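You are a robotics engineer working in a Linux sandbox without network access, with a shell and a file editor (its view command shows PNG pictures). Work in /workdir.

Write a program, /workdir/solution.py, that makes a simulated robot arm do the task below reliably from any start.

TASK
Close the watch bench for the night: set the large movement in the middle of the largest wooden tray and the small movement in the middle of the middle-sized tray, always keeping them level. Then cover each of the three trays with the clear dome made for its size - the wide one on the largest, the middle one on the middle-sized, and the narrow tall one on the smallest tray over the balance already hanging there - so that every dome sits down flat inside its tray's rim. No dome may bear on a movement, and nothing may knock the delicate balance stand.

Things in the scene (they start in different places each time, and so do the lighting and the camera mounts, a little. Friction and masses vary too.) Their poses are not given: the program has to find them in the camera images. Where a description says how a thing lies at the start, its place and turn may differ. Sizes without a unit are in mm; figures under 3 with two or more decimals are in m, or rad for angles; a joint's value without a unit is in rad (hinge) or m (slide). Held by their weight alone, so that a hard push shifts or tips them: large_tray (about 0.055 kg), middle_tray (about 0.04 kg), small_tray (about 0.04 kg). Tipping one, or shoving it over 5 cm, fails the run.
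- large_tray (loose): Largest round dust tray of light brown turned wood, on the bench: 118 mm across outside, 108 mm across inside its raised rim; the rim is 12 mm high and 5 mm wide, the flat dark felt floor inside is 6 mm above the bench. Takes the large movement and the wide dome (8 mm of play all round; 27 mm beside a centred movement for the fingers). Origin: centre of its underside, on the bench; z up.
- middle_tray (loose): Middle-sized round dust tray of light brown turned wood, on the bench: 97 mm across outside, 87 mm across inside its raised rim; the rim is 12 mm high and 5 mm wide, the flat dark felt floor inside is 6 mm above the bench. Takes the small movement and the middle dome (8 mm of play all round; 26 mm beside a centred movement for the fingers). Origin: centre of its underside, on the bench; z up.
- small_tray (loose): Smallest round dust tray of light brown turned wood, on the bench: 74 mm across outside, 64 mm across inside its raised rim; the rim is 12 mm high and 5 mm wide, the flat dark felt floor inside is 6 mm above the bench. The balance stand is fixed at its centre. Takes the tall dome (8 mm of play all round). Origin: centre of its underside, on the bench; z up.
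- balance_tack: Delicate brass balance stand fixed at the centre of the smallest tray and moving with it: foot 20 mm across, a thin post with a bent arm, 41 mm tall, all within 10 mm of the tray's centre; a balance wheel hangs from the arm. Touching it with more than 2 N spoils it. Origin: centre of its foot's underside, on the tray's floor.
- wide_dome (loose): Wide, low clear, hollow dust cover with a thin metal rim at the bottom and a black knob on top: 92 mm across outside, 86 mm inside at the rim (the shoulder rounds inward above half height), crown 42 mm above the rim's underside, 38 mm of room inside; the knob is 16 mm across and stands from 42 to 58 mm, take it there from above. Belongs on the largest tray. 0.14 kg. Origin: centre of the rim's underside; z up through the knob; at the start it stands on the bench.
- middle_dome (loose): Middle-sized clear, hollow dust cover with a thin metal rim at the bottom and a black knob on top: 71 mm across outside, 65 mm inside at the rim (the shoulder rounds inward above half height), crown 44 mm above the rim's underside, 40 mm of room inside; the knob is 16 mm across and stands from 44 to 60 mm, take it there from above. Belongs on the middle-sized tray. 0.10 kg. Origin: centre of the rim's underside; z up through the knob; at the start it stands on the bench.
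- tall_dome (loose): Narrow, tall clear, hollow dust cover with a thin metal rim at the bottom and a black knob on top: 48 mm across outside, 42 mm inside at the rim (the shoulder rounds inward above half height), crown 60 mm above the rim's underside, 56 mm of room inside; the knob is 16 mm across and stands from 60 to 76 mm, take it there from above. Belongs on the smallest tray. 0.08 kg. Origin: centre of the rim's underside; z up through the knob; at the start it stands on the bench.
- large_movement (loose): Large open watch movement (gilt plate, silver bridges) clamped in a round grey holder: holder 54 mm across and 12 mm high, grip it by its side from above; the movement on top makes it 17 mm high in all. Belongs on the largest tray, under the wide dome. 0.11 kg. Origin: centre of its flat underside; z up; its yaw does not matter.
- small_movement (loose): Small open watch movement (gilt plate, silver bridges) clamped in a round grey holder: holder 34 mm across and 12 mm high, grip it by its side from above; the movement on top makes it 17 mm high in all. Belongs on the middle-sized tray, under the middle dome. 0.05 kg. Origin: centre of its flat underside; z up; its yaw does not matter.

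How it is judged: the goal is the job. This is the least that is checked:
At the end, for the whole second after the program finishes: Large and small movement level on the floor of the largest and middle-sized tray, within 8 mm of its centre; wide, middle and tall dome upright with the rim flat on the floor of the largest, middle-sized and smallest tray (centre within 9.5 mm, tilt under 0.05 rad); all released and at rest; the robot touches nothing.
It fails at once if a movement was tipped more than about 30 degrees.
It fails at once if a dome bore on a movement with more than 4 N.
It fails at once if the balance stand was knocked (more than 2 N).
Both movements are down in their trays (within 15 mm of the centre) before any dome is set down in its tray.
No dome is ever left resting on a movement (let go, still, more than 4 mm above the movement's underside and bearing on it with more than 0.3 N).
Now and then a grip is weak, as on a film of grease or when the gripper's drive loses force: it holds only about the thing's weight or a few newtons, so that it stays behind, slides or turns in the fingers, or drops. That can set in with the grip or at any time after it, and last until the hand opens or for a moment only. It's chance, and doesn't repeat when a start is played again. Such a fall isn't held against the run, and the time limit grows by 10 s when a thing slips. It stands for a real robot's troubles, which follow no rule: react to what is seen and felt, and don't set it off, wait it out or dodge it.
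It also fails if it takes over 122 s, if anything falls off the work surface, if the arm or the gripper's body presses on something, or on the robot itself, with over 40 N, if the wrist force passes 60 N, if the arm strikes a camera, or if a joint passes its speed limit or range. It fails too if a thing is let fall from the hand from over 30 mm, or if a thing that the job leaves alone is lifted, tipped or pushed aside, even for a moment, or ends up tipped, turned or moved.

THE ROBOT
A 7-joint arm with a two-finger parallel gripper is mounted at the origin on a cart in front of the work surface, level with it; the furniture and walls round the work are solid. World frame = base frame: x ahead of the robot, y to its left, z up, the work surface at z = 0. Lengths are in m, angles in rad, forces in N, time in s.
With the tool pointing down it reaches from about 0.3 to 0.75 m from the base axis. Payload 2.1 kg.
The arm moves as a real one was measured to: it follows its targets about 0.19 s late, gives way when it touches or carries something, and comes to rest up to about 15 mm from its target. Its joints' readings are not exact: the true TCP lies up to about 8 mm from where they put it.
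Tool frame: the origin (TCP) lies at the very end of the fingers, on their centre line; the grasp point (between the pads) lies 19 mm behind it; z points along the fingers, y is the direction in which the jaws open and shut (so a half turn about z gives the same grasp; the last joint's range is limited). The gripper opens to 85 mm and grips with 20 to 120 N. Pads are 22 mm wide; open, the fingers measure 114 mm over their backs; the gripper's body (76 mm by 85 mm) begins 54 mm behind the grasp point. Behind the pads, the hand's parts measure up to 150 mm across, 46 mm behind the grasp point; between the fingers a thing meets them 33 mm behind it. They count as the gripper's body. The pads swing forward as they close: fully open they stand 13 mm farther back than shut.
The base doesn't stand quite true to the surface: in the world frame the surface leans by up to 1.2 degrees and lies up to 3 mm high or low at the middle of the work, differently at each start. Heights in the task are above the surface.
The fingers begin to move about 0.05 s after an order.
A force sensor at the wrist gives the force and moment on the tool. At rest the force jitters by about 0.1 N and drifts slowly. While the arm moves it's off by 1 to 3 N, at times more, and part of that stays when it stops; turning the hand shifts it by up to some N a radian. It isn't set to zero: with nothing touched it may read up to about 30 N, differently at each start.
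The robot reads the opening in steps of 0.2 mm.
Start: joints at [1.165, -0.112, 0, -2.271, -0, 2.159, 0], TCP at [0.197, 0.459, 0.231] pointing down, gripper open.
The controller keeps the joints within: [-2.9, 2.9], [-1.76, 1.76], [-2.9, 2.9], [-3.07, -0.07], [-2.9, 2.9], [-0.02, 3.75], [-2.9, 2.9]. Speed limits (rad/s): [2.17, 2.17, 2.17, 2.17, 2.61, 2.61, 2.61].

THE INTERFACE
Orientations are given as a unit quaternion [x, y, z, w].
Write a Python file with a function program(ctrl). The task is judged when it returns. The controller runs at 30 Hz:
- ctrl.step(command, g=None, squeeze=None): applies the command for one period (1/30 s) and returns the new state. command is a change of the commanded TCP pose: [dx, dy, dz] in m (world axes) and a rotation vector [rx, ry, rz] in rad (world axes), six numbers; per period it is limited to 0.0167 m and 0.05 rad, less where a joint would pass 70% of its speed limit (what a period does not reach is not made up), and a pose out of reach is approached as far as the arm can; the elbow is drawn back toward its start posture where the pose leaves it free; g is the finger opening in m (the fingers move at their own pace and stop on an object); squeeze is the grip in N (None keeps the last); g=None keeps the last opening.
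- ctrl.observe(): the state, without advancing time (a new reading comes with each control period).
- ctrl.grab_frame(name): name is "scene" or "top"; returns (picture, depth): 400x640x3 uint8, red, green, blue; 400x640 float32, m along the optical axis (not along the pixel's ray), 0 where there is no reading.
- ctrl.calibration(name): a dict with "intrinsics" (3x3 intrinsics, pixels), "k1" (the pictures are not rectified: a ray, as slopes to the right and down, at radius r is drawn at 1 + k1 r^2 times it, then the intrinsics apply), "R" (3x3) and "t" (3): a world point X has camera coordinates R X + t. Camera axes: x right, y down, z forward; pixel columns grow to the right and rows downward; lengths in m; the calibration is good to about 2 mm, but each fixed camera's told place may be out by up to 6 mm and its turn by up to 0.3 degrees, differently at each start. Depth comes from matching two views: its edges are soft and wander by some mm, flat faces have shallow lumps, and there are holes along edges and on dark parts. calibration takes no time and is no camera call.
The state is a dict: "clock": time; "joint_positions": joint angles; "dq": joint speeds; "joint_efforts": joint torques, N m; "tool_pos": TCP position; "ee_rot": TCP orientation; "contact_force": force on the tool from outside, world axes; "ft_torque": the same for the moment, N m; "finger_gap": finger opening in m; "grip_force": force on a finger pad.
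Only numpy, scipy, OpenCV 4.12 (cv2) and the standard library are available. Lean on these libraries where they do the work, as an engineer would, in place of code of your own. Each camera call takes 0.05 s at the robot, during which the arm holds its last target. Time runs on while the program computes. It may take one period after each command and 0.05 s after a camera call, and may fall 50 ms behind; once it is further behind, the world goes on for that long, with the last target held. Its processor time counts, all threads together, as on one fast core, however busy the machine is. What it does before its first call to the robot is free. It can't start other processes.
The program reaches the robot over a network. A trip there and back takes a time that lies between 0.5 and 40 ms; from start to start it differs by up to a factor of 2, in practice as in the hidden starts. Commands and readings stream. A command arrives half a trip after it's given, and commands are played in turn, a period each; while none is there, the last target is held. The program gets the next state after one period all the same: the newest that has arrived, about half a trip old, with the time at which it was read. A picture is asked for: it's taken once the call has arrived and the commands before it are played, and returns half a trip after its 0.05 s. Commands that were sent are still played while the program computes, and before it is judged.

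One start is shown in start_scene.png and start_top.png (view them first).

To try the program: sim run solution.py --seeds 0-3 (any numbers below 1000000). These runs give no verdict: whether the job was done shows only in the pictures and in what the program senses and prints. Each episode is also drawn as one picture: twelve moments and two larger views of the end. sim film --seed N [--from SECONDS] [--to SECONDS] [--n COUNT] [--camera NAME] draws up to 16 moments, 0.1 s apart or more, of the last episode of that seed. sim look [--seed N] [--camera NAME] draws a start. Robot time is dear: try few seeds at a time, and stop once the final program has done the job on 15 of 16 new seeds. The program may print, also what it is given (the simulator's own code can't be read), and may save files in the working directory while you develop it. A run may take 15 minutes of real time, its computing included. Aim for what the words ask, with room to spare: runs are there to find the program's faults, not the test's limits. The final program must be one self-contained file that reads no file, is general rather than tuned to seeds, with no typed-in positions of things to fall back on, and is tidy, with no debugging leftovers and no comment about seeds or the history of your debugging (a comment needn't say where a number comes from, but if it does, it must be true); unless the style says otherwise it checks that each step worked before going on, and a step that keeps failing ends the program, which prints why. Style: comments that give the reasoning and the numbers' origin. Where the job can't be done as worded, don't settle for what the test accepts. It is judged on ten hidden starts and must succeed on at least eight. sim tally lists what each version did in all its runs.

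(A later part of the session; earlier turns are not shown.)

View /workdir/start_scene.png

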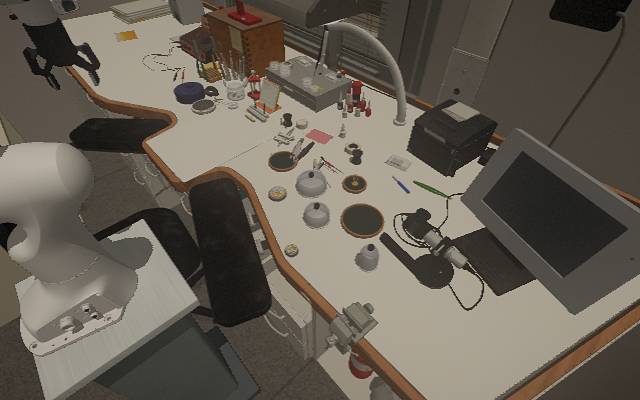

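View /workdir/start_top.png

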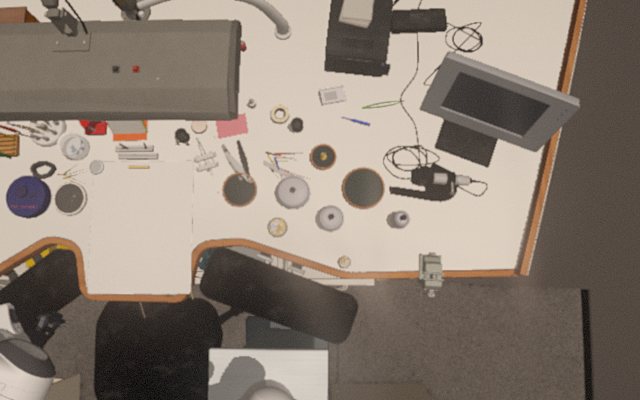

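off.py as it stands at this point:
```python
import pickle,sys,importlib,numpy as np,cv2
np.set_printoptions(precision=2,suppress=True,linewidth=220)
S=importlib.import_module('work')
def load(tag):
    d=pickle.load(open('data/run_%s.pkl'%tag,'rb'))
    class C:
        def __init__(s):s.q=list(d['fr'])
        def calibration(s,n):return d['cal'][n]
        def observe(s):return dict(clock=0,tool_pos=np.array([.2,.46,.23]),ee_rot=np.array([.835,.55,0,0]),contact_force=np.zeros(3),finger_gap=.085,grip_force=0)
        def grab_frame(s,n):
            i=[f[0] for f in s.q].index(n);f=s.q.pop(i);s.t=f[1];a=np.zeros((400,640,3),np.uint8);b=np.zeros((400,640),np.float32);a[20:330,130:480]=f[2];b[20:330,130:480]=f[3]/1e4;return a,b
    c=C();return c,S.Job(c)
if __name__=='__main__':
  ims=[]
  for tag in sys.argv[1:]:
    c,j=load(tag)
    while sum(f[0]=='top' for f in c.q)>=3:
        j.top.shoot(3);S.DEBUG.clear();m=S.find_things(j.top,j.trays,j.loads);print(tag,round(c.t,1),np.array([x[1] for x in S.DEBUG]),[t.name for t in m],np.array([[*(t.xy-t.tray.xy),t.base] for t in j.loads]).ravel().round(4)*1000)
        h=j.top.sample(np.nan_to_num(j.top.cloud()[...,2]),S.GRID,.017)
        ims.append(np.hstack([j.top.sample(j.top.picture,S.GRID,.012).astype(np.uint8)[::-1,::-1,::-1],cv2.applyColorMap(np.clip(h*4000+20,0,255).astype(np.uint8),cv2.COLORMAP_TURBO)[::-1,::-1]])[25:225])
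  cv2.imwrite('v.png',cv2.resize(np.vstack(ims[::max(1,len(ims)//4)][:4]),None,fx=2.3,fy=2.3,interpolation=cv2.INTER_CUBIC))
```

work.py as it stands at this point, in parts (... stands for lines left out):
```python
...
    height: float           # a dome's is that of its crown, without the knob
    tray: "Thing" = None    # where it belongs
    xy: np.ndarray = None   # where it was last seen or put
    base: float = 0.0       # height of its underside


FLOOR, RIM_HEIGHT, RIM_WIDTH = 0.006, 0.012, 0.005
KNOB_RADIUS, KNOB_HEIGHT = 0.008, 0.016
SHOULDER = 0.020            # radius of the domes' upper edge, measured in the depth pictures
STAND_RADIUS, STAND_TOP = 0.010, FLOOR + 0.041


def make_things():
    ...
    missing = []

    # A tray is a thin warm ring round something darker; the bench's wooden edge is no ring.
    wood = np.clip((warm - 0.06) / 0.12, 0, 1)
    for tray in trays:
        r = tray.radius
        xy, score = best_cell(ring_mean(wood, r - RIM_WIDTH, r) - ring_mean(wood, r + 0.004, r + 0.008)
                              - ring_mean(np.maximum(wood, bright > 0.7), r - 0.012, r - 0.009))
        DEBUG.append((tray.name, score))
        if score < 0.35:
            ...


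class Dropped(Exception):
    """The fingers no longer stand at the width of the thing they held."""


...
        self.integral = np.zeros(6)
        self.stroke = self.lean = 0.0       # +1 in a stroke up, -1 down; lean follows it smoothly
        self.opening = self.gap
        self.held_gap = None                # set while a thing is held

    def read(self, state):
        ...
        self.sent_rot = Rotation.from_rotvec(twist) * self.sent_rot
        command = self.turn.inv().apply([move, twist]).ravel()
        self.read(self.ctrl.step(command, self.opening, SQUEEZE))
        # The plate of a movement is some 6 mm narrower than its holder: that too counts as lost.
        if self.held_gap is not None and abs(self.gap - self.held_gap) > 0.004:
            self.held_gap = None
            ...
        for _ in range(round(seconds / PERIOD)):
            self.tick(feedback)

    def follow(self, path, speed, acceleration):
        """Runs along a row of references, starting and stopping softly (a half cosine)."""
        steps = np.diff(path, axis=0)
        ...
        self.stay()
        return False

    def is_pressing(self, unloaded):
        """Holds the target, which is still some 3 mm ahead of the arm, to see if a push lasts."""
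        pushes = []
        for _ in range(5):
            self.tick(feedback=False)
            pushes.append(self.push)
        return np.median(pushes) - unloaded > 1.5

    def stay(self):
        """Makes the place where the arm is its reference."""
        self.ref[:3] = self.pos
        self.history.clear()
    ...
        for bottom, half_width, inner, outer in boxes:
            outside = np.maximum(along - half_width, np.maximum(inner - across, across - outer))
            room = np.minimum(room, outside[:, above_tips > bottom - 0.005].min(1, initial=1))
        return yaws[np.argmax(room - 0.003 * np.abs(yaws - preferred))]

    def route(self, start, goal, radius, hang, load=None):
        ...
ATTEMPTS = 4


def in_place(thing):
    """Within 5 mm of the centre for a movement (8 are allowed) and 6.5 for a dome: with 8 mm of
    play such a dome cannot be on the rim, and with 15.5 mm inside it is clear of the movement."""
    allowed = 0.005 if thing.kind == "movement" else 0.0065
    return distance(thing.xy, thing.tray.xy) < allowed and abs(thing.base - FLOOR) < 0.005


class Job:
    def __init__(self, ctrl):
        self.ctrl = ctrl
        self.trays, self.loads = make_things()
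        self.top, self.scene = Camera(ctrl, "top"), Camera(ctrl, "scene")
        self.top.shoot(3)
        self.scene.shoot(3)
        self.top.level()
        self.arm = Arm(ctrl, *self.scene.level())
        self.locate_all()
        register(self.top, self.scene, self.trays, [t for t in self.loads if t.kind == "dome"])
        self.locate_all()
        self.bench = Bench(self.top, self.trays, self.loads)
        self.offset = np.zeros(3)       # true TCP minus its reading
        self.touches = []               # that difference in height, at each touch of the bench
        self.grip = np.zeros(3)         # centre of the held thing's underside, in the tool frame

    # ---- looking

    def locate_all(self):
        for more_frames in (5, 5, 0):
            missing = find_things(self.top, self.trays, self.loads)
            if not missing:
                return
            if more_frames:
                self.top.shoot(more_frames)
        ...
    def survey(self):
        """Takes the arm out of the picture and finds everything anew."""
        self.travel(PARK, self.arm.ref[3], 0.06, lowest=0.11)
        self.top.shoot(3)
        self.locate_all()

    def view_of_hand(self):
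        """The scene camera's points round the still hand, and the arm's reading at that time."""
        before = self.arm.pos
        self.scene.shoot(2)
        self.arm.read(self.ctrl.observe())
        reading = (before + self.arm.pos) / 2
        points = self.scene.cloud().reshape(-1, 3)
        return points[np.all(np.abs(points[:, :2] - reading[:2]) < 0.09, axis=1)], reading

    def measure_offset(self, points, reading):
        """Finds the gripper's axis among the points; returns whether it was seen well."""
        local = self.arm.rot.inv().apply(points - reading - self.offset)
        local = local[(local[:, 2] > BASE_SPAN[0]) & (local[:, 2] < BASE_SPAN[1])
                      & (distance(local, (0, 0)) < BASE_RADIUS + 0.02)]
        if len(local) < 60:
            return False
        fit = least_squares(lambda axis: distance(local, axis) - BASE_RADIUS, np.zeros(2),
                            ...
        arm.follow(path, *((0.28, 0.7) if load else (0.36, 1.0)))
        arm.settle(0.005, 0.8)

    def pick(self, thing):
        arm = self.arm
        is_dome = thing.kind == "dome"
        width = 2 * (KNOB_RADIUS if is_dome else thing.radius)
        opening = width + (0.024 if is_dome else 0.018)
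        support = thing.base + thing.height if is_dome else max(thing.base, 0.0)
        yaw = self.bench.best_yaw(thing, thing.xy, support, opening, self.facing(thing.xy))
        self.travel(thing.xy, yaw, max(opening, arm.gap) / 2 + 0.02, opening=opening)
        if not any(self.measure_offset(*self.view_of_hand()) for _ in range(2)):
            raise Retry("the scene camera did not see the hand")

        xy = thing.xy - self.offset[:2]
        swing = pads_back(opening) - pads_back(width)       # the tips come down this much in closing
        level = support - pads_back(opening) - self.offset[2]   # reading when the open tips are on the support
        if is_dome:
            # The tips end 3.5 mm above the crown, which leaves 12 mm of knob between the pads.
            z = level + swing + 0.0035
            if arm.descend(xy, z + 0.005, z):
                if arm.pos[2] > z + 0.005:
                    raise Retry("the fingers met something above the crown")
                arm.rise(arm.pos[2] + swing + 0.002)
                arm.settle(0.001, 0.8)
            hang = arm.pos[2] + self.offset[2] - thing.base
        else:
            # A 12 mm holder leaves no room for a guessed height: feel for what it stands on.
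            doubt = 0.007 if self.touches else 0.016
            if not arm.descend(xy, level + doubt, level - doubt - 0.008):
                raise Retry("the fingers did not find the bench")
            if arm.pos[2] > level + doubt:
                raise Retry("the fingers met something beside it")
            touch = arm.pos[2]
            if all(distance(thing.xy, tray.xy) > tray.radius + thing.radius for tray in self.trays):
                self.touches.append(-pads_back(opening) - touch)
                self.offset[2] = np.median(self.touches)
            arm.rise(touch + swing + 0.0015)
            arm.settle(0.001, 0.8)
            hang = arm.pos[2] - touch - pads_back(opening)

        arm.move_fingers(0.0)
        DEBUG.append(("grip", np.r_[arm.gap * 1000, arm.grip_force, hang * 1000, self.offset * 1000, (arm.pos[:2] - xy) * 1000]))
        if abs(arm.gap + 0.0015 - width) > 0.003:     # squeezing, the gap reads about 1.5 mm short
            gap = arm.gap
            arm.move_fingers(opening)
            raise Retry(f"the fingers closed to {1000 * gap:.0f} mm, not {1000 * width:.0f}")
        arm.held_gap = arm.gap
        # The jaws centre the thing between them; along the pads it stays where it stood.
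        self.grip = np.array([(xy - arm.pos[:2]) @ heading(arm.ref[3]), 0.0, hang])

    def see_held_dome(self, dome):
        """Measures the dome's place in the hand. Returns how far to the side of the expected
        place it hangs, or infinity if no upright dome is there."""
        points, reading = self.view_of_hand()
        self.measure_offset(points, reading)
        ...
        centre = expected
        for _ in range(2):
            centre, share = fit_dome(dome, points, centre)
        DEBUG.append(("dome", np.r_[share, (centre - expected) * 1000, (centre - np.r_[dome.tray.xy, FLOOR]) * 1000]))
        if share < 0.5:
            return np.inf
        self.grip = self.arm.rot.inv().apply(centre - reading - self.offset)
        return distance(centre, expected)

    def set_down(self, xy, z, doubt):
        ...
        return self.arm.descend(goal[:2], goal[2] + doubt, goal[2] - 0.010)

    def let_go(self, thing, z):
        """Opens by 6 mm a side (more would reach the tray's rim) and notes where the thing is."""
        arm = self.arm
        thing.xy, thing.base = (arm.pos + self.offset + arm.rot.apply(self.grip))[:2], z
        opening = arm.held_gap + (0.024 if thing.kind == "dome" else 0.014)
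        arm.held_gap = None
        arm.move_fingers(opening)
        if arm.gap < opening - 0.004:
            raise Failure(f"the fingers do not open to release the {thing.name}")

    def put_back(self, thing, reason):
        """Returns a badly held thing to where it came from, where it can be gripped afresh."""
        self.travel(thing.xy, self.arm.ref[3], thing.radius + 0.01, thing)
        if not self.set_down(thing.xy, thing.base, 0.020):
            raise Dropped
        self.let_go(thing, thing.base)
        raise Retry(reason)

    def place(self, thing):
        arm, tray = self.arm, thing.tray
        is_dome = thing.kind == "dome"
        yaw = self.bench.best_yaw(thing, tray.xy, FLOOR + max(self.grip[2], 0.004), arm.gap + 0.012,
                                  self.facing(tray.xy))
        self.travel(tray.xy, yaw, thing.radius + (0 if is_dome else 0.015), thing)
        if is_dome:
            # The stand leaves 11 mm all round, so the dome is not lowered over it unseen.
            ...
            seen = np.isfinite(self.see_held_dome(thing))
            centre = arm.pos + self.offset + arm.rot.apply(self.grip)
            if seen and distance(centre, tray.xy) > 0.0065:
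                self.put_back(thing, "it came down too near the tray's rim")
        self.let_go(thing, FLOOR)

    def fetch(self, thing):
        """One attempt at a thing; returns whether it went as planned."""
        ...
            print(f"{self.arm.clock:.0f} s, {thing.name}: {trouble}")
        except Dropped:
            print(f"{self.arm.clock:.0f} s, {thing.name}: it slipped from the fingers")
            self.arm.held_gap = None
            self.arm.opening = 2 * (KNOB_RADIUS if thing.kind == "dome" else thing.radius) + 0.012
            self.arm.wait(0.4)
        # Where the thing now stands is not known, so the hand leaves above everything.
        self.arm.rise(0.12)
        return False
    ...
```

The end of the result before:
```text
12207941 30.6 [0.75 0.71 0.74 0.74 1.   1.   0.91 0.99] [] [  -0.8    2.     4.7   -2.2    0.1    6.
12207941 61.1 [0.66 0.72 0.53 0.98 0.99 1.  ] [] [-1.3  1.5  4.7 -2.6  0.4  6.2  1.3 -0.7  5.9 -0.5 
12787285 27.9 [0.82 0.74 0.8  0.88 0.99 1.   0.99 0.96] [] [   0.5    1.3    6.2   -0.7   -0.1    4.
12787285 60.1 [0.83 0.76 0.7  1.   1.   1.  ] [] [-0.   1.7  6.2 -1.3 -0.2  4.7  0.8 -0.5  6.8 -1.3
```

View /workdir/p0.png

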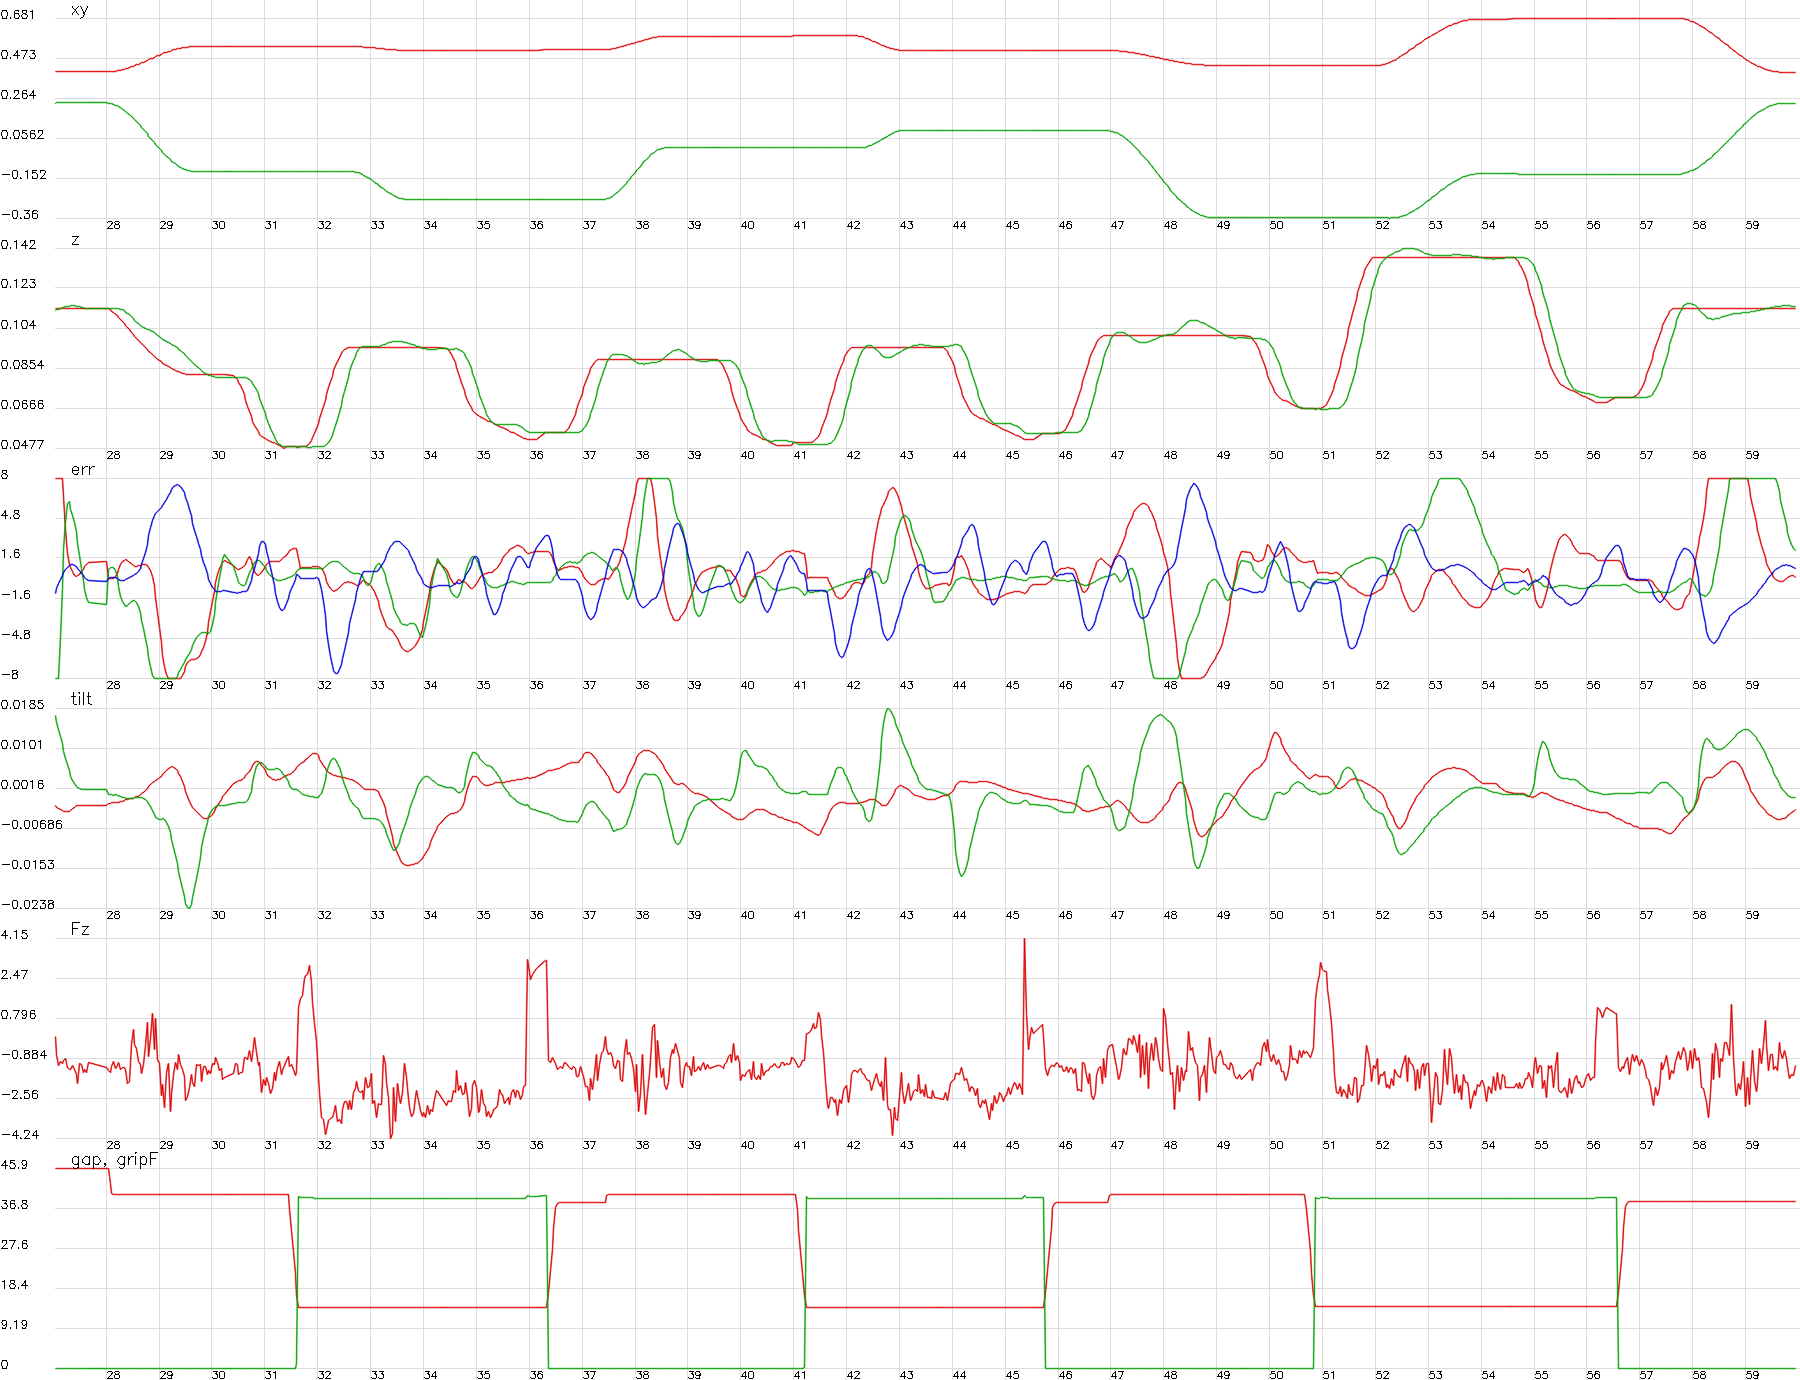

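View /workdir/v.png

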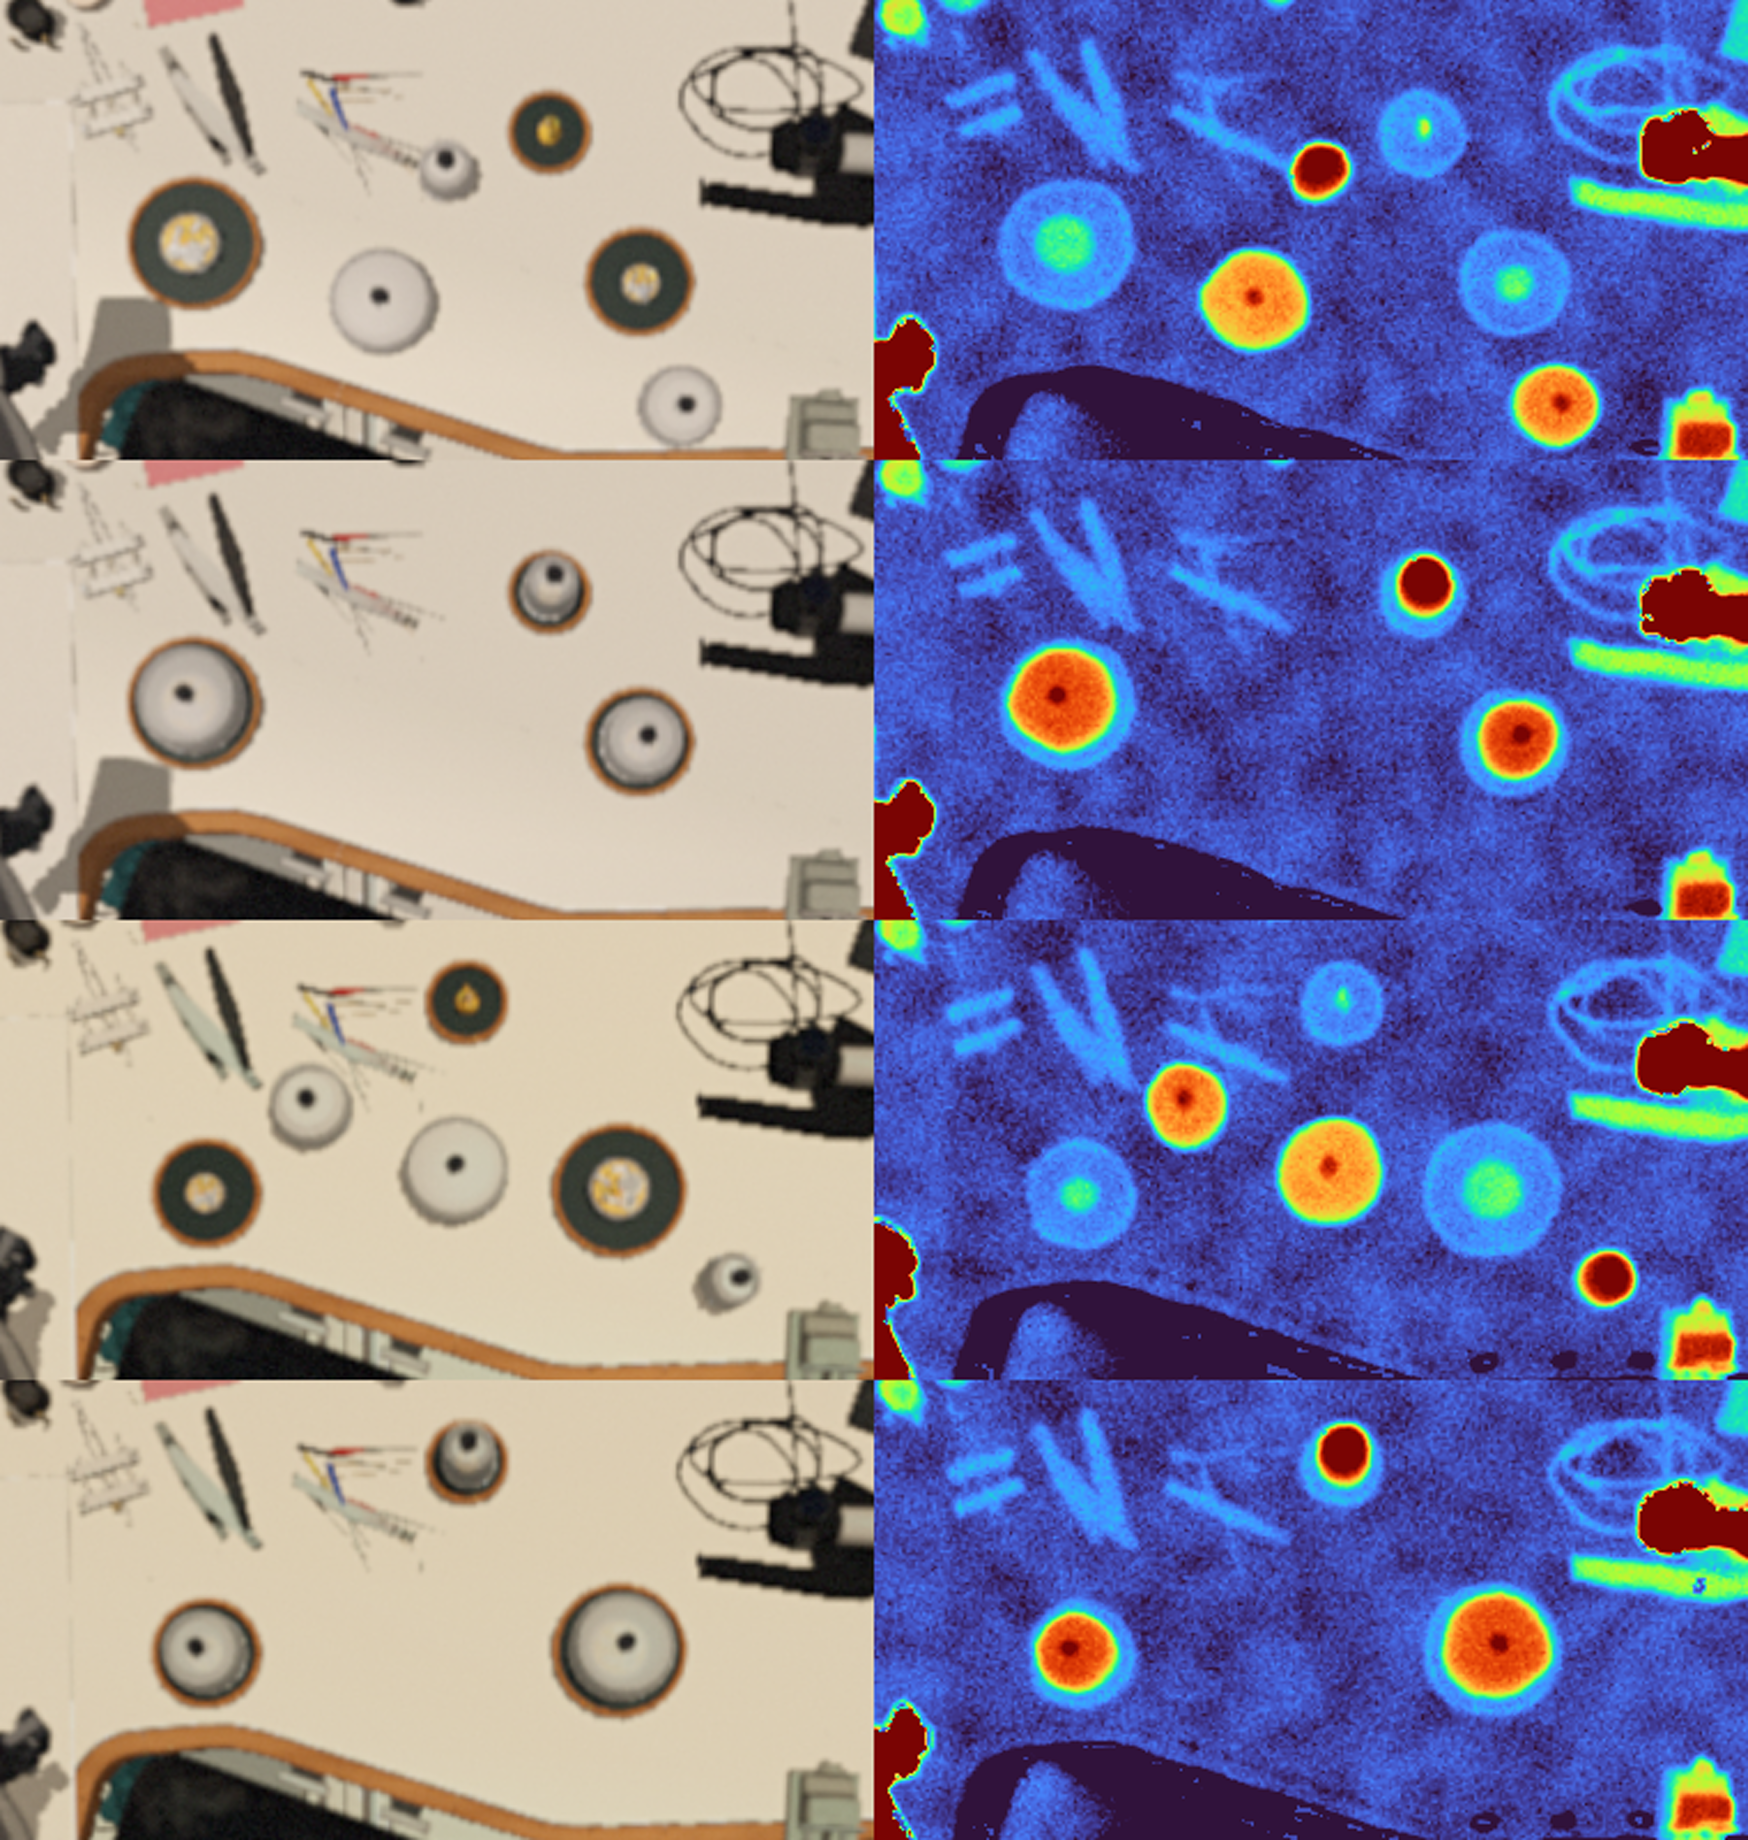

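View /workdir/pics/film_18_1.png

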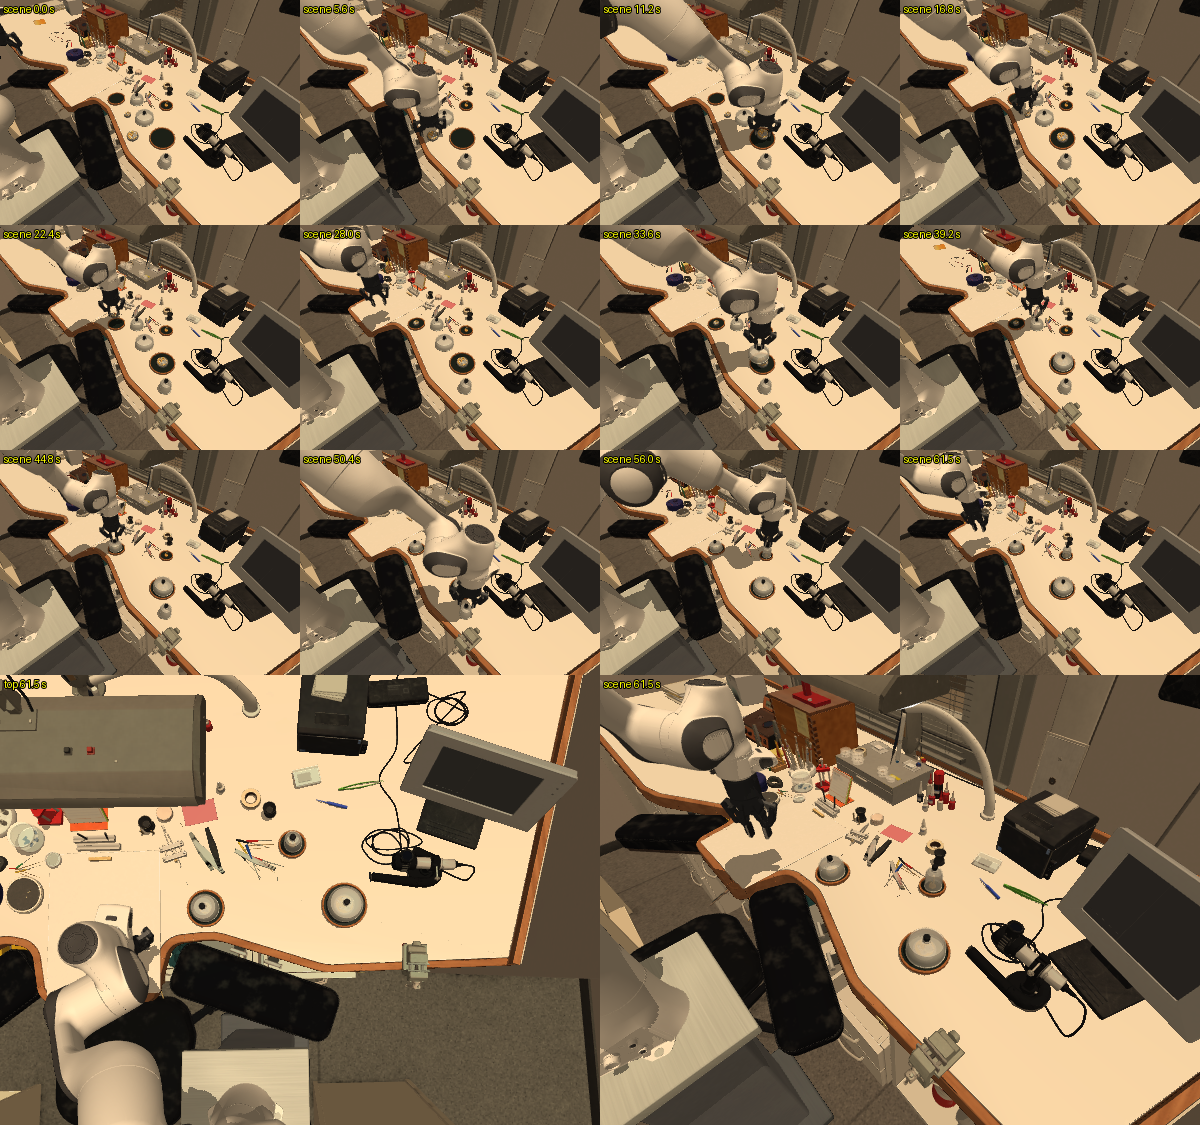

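```bash
cd /workdir; cat > ed.py <<'E'
s=open('work.py').read()
def rep(a,b):
    global s
    assert s.count(a)==1,a
    s=s.replace(a,b)
def between(a,b,new):
    global s
    i=s.index(a);j=s.index(b,i);s=s[:i]+new+s[j:]
def save():open('work.py','w').write(s)
E
python3 - <<'E'
exec(open('ed.py').read())
rep("""    base: float = 0.0       # height of its underside
""","""    base: float = 0.0       # height of its underside
    home: np.ndarray = None  # where it stood at the start: a flat, free spot
    seated: bool = False    # a dome whose rim was seen to be inside its tray's rim

    @property
    def grip_width(self):
        return 2 * (KNOB_RADIUS if self.kind == "dome" else self.radius)
""")
rep("""    wood = np.clip((warm - 0.06) / 0.12, 0, 1)
""","""    wood = np.clip((warm - 0.06) / 0.12, 0, 1)
    not_felt = np.maximum(wood, (bright > 0.7) & (low < RIM_HEIGHT))    # a dome may hide the felt
""")
rep("ring_mean(np.maximum(wood, bright > 0.7), r","ring_mean(not_felt, r")
rep('''"""The fingers no longer stand at the width of the thing they held."""''','''"""The thing that was in the fingers is gone."""''')
rep("self.held_gap = None                # set while a thing is held","self.holding = False")
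between("        # The plate of a movement is some","    def wait(","""        # Only shut fingers prove a loss. At any other gap the thing may still hang there.
        if self.holding and self.gap < 0.006:
            raise Dropped

""")
between("    def wait(","    def follow","")
between("    def is_pressing","    def stay",'''    def is_pressing(self, unloaded):
        """Holds the target, which is some 3 mm or more ahead of the arm: in a real touch the
        push lasts and the arm gets no further."""
        pushes, z = [], self.pos[2]
        for _ in range(5):
            self.tick(feedback=False)
            pushes.append(self.push)
        return np.median(pushes) - unloaded > 1.5 and z - self.pos[2] < 0.0015

''')
rep("""most) when it stands at xy, opened to gap, with its fingertips at tip_z.\"\"\"""","""most) when it stands at xy, opened to gap, with its fingertips at tip_z; and that room.\"\"\"""")
rep("        return yaws[np.argmax(room - 0.003 * np.abs(yaws - preferred))]","        best = np.argmax(room - 0.003 * np.abs(yaws - preferred))\n        return yaws[best], room[best]")
between("def in_place","class Job",'''def in_place(thing):
    """A movement may be 5 mm off centre (8 are allowed). That keeps it clear of its dome, which
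    has 15.5 mm of room round a centred movement and 8 mm of play in the tray."""
    if abs(thing.base - FLOOR) > 0.005:
        return False
    if thing.kind == "movement":
        return distance(thing.xy, thing.tray.xy) < 0.005
    return thing.seated and distance(thing.xy, thing.tray.xy) < 0.0085


''')
rep("""        self.bench = Bench(self.top, self.trays, self.loads)
""","""        self.bench = Bench(self.top, self.trays, self.loads)
        for thing in self.loads:
            thing.home = thing.xy
""")
rep("""        self.top.shoot(3)
        self.locate_all()

""","""        self.top.shoot(3)
        self.locate_all()
        for dome in self.loads:
            if dome.kind == "dome" and not dome.seated and distance(dome.xy, dome.tray.xy) < 0.005:
                dome.seated = self.fell_into_place(dome)

    def fell_into_place(self, dome):
        \"\"\"A dome with one side on the tray's rim (over 8 mm off centre) leans back, so that its
        knob can look centred. The line from the knob through the body, which is about half
        way down, leads to where its rim really is.\"\"\"
        self.scene.shoot(3)
        body, share = fit_dome(dome, self.scene.cloud().reshape(-1, 3), np.r_[dome.xy, dome.base])
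        DEBUG.append(("fell", np.r_[share, (2 * body[:2] - dome.xy - dome.tray.xy) * 1000]))
        return share > 0.5 and distance(2 * body[:2] - dome.xy, dome.tray.xy) < 0.005

    def touches_tray(self, thing):
        return any(distance(thing.xy, tray.xy) < tray.radius + thing.radius for tray in self.trays)

""")
between("    def pick(","    def see_held_dome",'''    def pick(self, thing):
        arm = self.arm
        is_dome = thing.kind == "dome"
        opening = thing.grip_width + (0.024 if is_dome else 0.018)
        # The support is what lies under the fingertips, and the tips are to close just above it:
        # 3.5 mm over a crown leaves 12 mm of knob in the pads, 1.5 mm leave 10 of a holder.
        support, clearance = (thing.base + thing.height, 0.0035) if is_dome else (max(thing.base, 0.0), 0.0015)
        yaw, room = self.bench.best_yaw(thing, thing.xy, support, opening, self.facing(thing.xy))
        # A movement that fell into a tray close to the rim has to be gripped above the rim.
        over_rim = not is_dome and room < 0.001 and support > FLOOR / 2 and self.touches_tray(thing)
        if over_rim:
            support = RIM_HEIGHT
            yaw, _ = self.bench.best_yaw(thing, thing.xy, support, opening, self.facing(thing.xy))
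        self.travel(thing.xy, yaw, max(opening, arm.gap) / 2 + 0.02, opening=opening)
        if not any(self.measure_offset(*self.view_of_hand()) for _ in range(2)):
            raise Retry("the scene camera did not see the hand")

        thing.seated = False
        xy = thing.xy - self.offset[:2]
        level = support - pads_back(opening) - self.offset[2]   # the reading with the open tips on the support
        above = pads_back(opening) - pads_back(thing.grip_width) + clearance    # the tips come down in closing
        if is_dome or over_rim:
            touched = arm.descend(xy, level + above + 0.005, level + above)
            doubt = 0.008
        else:
            # A 12 mm holder leaves no room for a guessed height: feel for what it stands on.
            doubt = 0.007 if self.touches else 0.016
            touched = arm.descend(xy, level + doubt, level - doubt - 0.008)
            if not touched:
                raise Retry("the fingers did not find the bench")
        if touched:
            if arm.pos[2] > level + doubt:
                raise Retry("the fingers met something on the way down")
            if not is_dome and not self.touches_tray(thing):
                self.touches.append(-pads_back(opening) - arm.pos[2])
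                self.offset[2] = np.median(self.touches)
            arm.rise(arm.pos[2] + above)
            arm.settle(0.001, 0.8)

        arm.move_fingers(0.0)
        gap = arm.gap
        if abs(gap + 0.002 - thing.grip_width) > 0.003:     # squeezing, the gap reads 2 mm short
            arm.move_fingers(opening)
            raise Retry(f"the fingers closed to {1000 * gap:.0f} mm, not {1000 * thing.grip_width:.0f}")
        arm.holding = True
        # The jaws centre the thing between them; along the pads it stays where it stood.
        underside = thing.base if self.touches_tray(thing) else 0.0
        self.grip = np.array([(xy - arm.pos[:2]) @ heading(arm.ref[3]), 0.0, arm.pos[2] + self.offset[2] - underside])
        DEBUG.append(("grip", np.r_[arm.gap * 1000, arm.grip_force, self.grip * 1000, self.offset * 1000, room * 1000, np.degrees(yaw - self.facing(thing.xy))]))

''')
rep('''Returns how far to the side of the expected
        place it hangs, or infinity if no upright dome is there."""''','''Returns how far it has swung along the
        pads (the only way that it can), or infinity if no upright dome is there."""''')
rep("        return distance(centre, expected)","        return abs((centre - expected)[:2] @ heading(self.arm.ref[3]))")
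rep('''np.r_[share, (centre - expected) * 1000,''','''np.r_[share, self.arm.rot.inv().apply(centre - expected) * 1000,''')
between("        opening = arm.held_gap +","        arm.move_fingers(opening)","""        opening = thing.grip_width + (0.022 if thing.kind == "dome" else 0.012)
        arm.holding = False
""")
rep('''"""Opens by 6 mm a side (more would reach the tray's rim) and notes where the thing is."""''','''"""Notes where the thing is and opens; round a movement by only 6 mm a side, which keeps
        the fingers' backs 5 mm from the tray's rim."""''')
between("    def put_back","    def place",'''    def put_back(self, thing, reason):
        """Stands a thing on the bench where it started, to be gripped afresh."""
        self.travel(thing.home, self.arm.ref[3], thing.radius + 0.01, thing)
        if not self.set_down(thing.home, 0.0, 0.020):
            raise Dropped
        self.let_go(thing, 0.0)
        raise Retry(reason)

''')
rep("""        yaw = self.bench.best_yaw(thing, tray.xy, FLOOR + max(self.grip[2], 0.004), arm.gap + 0.012,
                                  self.facing(tray.xy))
""","""        if is_dome and self.touches_tray(thing):
            # It may be askew in the fingers, and may have shifted the movement that it hid.
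            self.put_back(thing, "it was lifted off a tray, to look underneath and start again")
        yaw, _ = self.bench.best_yaw(thing, tray.xy, FLOOR + max(self.grip[2], 0.004), thing.grip_width + 0.012,
                                     self.facing(tray.xy))
""")
rep("""                self.put_back(thing, "it came down too near the tray's rim")
""","""                self.put_back(thing, "it came down too near the tray's rim")
            thing.seated = seen
""")
between("            self.arm.held_gap = None\n","        # Where the thing now","            self.arm.holding = False\n")
save()
E
python3 off.py 12207941 12787285 | cut -c1-100; grep -n held_gap work.py; cat work.py wrap.txt > dev.py; time sim run dev.py --seeds 2-5
```

```text
12207941 30.6 [0.75 0.71 0.74 0.74 1.   1.   0.91 0.99] [] [  -0.8    2.     4.7   -2.2    0.1    6.
12207941 61.1 [0.75 0.72 0.69 0.98 0.99 1.  ] [] [-1.3  1.5  4.7 -2.6  0.4  6.2  1.3 -0.7  5.9 -0.5 
12787285 27.9 [0.82 0.74 0.8  0.88 0.99 1.   0.99 0.96] [] [   0.5    1.3    6.2   -0.7   -0.1    4.
12787285 60.1 [0.83 0.76 0.7  1.   1.   1.  ] [] [-0.   1.7  6.2 -1.3 -0.2  4.7  0.8 -0.5  6.8 -1.3 
seed 2: ran (60.55 s, 0.38 s of it while the program computed)
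  peaks (forces smoothed over 0.04 s; joint_speed as a share of its limit): {'wrist_N': 8.63, 'joint_speed': 0.6}
  printed:
    Done: the last look shows both movements and all three domes in their trays.
    tag 11683751 end 59.2417
       scores 0.81 0.76 0.76 0.91 0.97 0.99 0.89 0.99
      0.5 reg [-7.7  2.3  3.2 -0.5 -0.4 -0.5 -0.6  0.7 -0.9  0.2  0.5  0.6  0.7 -0.4  0.5]
       scores 0.82 0.77 0.76 0.92 0.97 0.99 0.90 1.00
      0.6 survey [-197.7   93.3   -1.5 -106.3   36.5   -0.3 -119.5   27.2    1.9  -28.9 -115.9    0.6   71.6  -91.8   -2.8]
      4.0 hand [279.    0.9   7.7  -2.8]
      7.9 grip [52.2 42.   0.3  0.  -1.4 -4.3  7.  -3.4 11.7 45. ]
     11.6 hand [246.    1.    1.7  -0.8]
     14.2 down [0.2 0.  0.8]
     17.4 hand [284.    1.   -2.4   0.7]
     20.3 grip [31.9 39.7  0.   0.   1.8 -4.1  6.3 -3.9 12.   0. ]
     22.6 hand [245.   1.   1.   0.]
     24.3 down [-0.4 -0.8 -0. ]
       scores 0.82 0.77 0.72 0.91 0.97 0.99 0.99 0.99
     29.1 survey [  -1.6    2.4    6.    -1.3    1.7    6.1 -119.4   27.2    1.2  -28.8 -115.9    0.9   71.7  -91.7   -2.9]
     31.6 hand [244.    1.   -0.1  -0.8]
     33.2 grip [13.6 38.9 -1.4  0.  46.9 -4.   7.4 -3.9 12.   0. ]
     35.7 hand [253.    1.    0.9  -1.2]
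     35.7 dome [ 0.9  0.7 -3.6  0.9  1.2  3.1 36.3]
     37.4 down [ 1.  -0.4  0. ]
     37.6 hand [243.    0.9  -0.1   2. ]
     37.6 dome [ 0.8  0.3 -1.4  0.6  1.6 -0.8 -0.6]
     40.7 hand [320.    1.    1.1   0.9]
     42.5 grip [14.  39.2 -1.6  0.  47.7 -1.5  7.  -3.9 12.   0. ]
     44.9 hand [328.    1.   -1.2  -1. ]
     44.9 dome [ 0.9  1.4 -2.  -1.6 -4.1  1.1 40.9]
     46.6 down [-0.2 -0.2  0.5]
     46.7 hand [268.    1.   -0.1   0.5]
     46.7 dome [ 0.9  0.6 -0.5  0.1  0.2  0.2  0.4]
     50.0 hand [246.    0.9  -1.3  -1.8]
     51.6 grip [14.  39.   0.4  0.  60.8 -5.1  6.5 -3.9 12.   0. ]
     54.3 hand [292.    0.9  -0.5  -0.1]
     54.3 dome [ 0.8 -1.2 -1.8 -2.5 -3.3 -2.3 66.3]
     56.2 down [0.9 1.6 1.6]
     56.4 hand [220.    0.9  -0.9  -0.2]
     56.4 dome [ 0.8  1.5 -0.6 -1.5  0.4  2.5  3.1]
       scores 0.80 0.77 0.66 1.00 1.00 1.00
     59.2 survey [-3.   2.7  6.  -1.4  1.9  6.1  0.7 -1.9  5.6 -0.5 -0.3  6.9  0.4  0.9  6.4]
seed 3: ran (61.63 s, 0.3 s of it while the program computed)
  peaks (forces smoothed over 0.04 s; joint_speed as a share of its limit): {'wrist_N': 11.37, 'joint_speed': 0.56}
  printed:
    Done: the last look shows both movements and all three domes in their trays.
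    tag 12667842 end 60.325
       scores 0.71 0.52 0.71 0.90 1.00 1.00 0.98 0.98
      0.6 reg [ 0.3  7.  -0.6  1.2  0.   0.3  0.1  0.4 -1.7 -0.5  0.8 -0.3 -0.  -1.   0.1]
       scores 0.71 0.53 0.71 0.90 0.99 1.00 0.99 0.97
      0.6 survey [-135.7   78.9    1.1 -122.8 -173.    -0.4   18.4  206.6    0.4 -145.6 -429.7   -0.3 -158.2   26.3   -1.5]
      4.1 hand [267.    0.9   2.6  -3.5]
      7.7 grip [52.2 41.9  0.2  0.  -1.4 -1.6  4.  -4.9 12.   0. ]
     10.3 hand [241.    1.    0.9  -0.6]
     12.4 down [ 0.2  0.2 -0.5]
     15.6 hand [285.    0.9  -0.6   0.2]
     19.0 grip [ 31.9  39.6  -1.9   0.    1.3  -2.    4.9  -5.   12.  -60. ]
     22.4 hand [213.    0.9  -0.7  -1. ]
     24.5 down [1.  0.2 0. ]
       scores 0.70 0.53 0.71 0.89 0.99 1.00 0.94 1.00
     28.0 survey [   0.3    1.4    5.3    1.1    1.3    5.3   18.3  206.7    0.6 -145.6 -429.6    0.8 -158.1   26.2   -1.5]
     30.1 hand [230.    1.    1.5   0.8]
     31.4 grip [13.8 39.  -1.4  0.  46.8 -1.7  5.6 -5.  12.   0. ]
     34.7 hand [356.    1.    1.5   0.8]
     34.7 dome [ 0.9  2.4 -1.1  0.8  3.1  3.2 89. ]
     36.9 down [ 0.7  0.9 -0.9]
     37.1 hand [254.    1.   -1.2   0.1]
     37.1 dome [ 0.9 -0.8 -0.7 -0.4 -1.2  0.  -0.5]
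     39.8 hand [335.    1.    0.8   0.3]
     41.5 grip [13.8 39.  -0.6  0.  47.7 -0.1  5.3 -5.  12.   0. ]
     45.6 hand [225.    0.9  -1.2  -2.4]
     45.6 dome [ 0.8 -0.  -2.   0.2 -2.9 -0.5 36.6]
     47.3 down [1.6 0.2 0.2]
     47.5 hand [208.    0.9  -0.8  -0. ]
     47.5 dome [ 0.8  0.3 -1.1  0.3  0.4  0.4 -0.1]
     50.0 hand [278.    1.    1.4   2.4]
     51.8 grip [14.  39.3 -0.3  0.  61.6 -0.5  4.5 -5.  12.   0. ]
     54.6 hand [288.    0.9   1.3  -2.4]
     54.6 dome [ 0.8  1.5 -1.2 -2.4  3.9  3.1 63.6]
     56.4 down [0.5 0.7 2.8]
     56.6 hand [235.    0.9  -0.3   1.4]
     56.6 dome [ 0.8 -0.7 -1.8 -0.4 -0.5  0.3  3.2]
       scores 0.71 0.67 0.65 0.98 1.00 1.00
     60.3 survey [ 0.3  1.4  5.3  0.5  1.3  5.3 -0.9 -0.4  6.3  1.3 -1.6  5.  -0.6 -1.3  4.7]
seed 4: ran (61.4 s, 0.27 s of it while the program computed)
  peaks (forces smoothed over 0.04 s; joint_speed as a share of its limit): {'wrist_N': 9.01, 'joint_speed': 0.64}
  printed:
    Done: the last look shows both movements and all three domes in their trays.
    tag 12453866 end 60.0917
       scores 0.79 0.72 0.71 0.98 1.00 1.00 0.99 0.98
      0.4 reg [ 0.1 -5.1  8.2 -0.  -0.4  0.   0.2  0.2 -1.2  0.1  0.2 -0.3  0.2 -0.   0.6]
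       scores 0.69 0.69 0.70 0.97 1.00 1.00 0.99 0.99
      0.5 survey [-269.4  -58.2   -0.6 -117.6  173.1    0.3 -193.6  176.     1.6 -103.5 -120.8    1.8   11.4 -257.    -1.1]
      4.4 hand [274.    0.9  -0.7  -4.8]
      8.1 grip [52.2 41.9 -0.2  0.  -1.2 -4.3  2.3  0.2 12.   0. ]
     11.3 hand [219.    0.9   0.7  -2.7]
     13.3 down [1.2 0.1 1.3]
     16.5 hand [301.    1.   -2.8   1. ]
     20.0 grip [31.9 39.6  0.1  0.   1.3 -5.8  2.   0.4 12.   0. ]
     22.8 hand [259.    1.    1.5  -0.6]
     24.6 down [0.1 0.6 0.6]
       scores 0.69 0.69 0.70 0.98 1.00 1.00 0.97 1.00
     29.6 survey [   0.4    2.2    5.2   -0.5    3.1    6.7 -193.5  176.     1.7 -103.4 -120.9    1.1   11.5 -256.9   -1.5]
     31.4 hand [250.    1.   -1.9  -0.6]
     32.7 grip [13.6 39.  -1.2  0.  47.6 -6.5  1.9  0.4 12.   0. ]
     35.7 hand [258.    0.9   2.9  -2.2]
     35.7 dome [ 0.9  1.2 -0.8  3.1  3.6  5.7 34.1]
     37.8 down [ 0.1  0.6 -1.1]
     37.9 hand [233.    0.9  -0.2  -0.4]
     37.9 dome [ 0.9 -1.3 -1.3 -0.8 -2.1  1.  -0.3]
     41.0 hand [316.    1.    1.3   3.3]
     42.9 grip [13.8 39.  -1.6  0.  48.3 -3.   3.5  0.4 12.   0. ]
     45.5 hand [289.    1.   -1.1  -1. ]
     45.5 dome [ 0.9  1.5 -2.8 -0.8 -2.9  1.2 40.1]
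     47.2 down [ 2.1 -1.5  0.9]
     47.3 hand [268.    1.    0.1   1.5]
     47.3 dome [ 0.9 -0.2 -1.1  0.7  2.3 -1.8  0.2]
     50.0 hand [279.    0.9  -0.3  -1.5]
     51.7 grip [14.  39.1  1.2  0.  61.5 -4.8  3.4  0.4 12.   0. ]
     54.8 hand [271.    0.9  -2.   -1.7]
     54.8 dome [ 0.8 -0.7 -2.6 -1.7 -4.9 -1.1 65.2]
     56.9 down [ 0.8 -1.2  1.1]
     57.1 hand [222.    0.9  -0.4  -0.1]
     57.1 dome [ 0.7  1.7 -0.2 -2.5  1.3 -0.   3.6]
       scores 0.74 0.74 0.71 1.00 1.00 1.00
     60.1 survey [-0.   2.2  5.2 -0.9  3.4  6.7 -1.3  0.8  6.1  1.5 -1.9  6.8  3.1 -0.6  3.1]
seed 5: ran (66.11 s, 0.33 s of it while the program computed)
  peaks (forces smoothed over 0.04 s; joint_speed as a share of its limit): {'wrist_N': 11.5, 'joint_speed': 0.48}
  printed:
    Done: the last look shows both movements and all three domes in their trays.
    tag 12550992 end 64.8
       scores 0.67 0.66 0.77 0.92 1.00 1.00 0.94 0.98
      0.5 reg [ 2.  -1.7  6.7  0.6  0.1  0.3  0.1  1.1 -0.8 -0.3 -0.3 -0.8  0.3 -0.7  0.4]
       scores 0.67 0.72 0.78 0.90 1.00 1.00 0.95 0.97
      0.7 survey [-117.7 -260.6   -1.  -211.7  117.1    1.9   13.9 -230.9    0.7 -273.1 -185.9    2.2  -28.   222.9   -2.3]
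      4.2 hand [281.    1.    4.   -2.2]
      7.9 grip [52.2 41.9 -0.9  0.  -1.4  0.2  4.5 -4.7 12.   0. ]
     11.9 hand [244.    0.9   0.3  -2.8]
     14.7 down [ 0.7 -0.3 -0.2]
     17.9 hand [248.    0.9   3.    1.5]
     21.4 grip [ 31.9  39.7  -1.3   0.    1.4   0.9   4.6  -4.8  12.  -60. ]
     24.8 hand [256.    1.    1.3  -1.9]
     26.9 down [ 0.1 -0.1  1. ]
       scores 0.67 0.71 0.78 0.91 1.00 1.00 0.95 0.99
     31.1 survey [   1.1   -1.4    5.     2.4    3.     4.7   14.  -230.9   -0.2 -273.1 -185.9    1.9  -28.   222.8   -1.8]
     33.6 hand [267.    1.   -1.2   1.1]
     34.9 grip [13.8 39.  -1.8  0.  45.8  0.9  5.2 -4.8 12.   0. ]
     37.9 hand [284.    0.9  -0.3  -0.1]
     37.9 dome [ 0.9  0.3 -3.4  0.7 -3.7  2.3 88.8]
     40.2 down [ 0.4 -0.9 -0.7]
     40.3 hand [209.    0.9  -1.4  -0.9]
     40.3 dome [ 0.9 -0.5  2.   0.   0.4 -3.  -0.8]
     44.2 hand [361.    1.    3.    2.7]
     45.9 grip [13.6 39.  -2.   0.  49.   3.2  4.3 -4.8 12.   0. ]
     49.6 hand [260.    0.9  -0.7  -2.4]
     49.6 dome [ 0.9  1.2 -2.2  1.1 -1.1  1.2 35.2]
     51.3 down [ 1.6 -1.5  0.4]
     51.4 hand [242.    1.   -0.2  -0.1]
     51.4 dome [ 0.9  0.7 -0.3 -0.8  1.7 -0.9  1.1]
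     54.3 hand [265.    1.   -0.5   0.5]
     55.9 grip [14.  39.4  0.2  0.  61.7  1.1  5.1 -4.8 12.   0. ]
     58.9 hand [358.    1.    2.1   0.8]
     58.9 dome [ 0.9  1.  -1.7 -2.1  4.4  4.1 64.1]
     60.8 down [1.  1.5 2.3]
     60.9 hand [280.    1.   -0.5  -0.5]
     60.9 dome [ 0.8 -1.2  0.2 -1.1 -0.5  0.7  3.4]
       scores 0.73 0.74 0.77 0.95 1.00 1.00
     64.8 survey [ 0.9 -1.3  5.   1.7  3.2  4.7  0.3 -3.   6.1  0.9 -0.9  6.   0.6  0.7  5.2]
seed 2 drawn, picture: /workdir/pics/film_22_2.png
seed 3 drawn, picture: /workdir/pics/film_22_3.png
seed 4 drawn, picture: /workdir/pics/film_22_4.png
seed 5 drawn, picture: /workdir/pics/film_22_5.png
4 run

real	10m50.752s
user	0m0.075s
sys	0m0.016s
```

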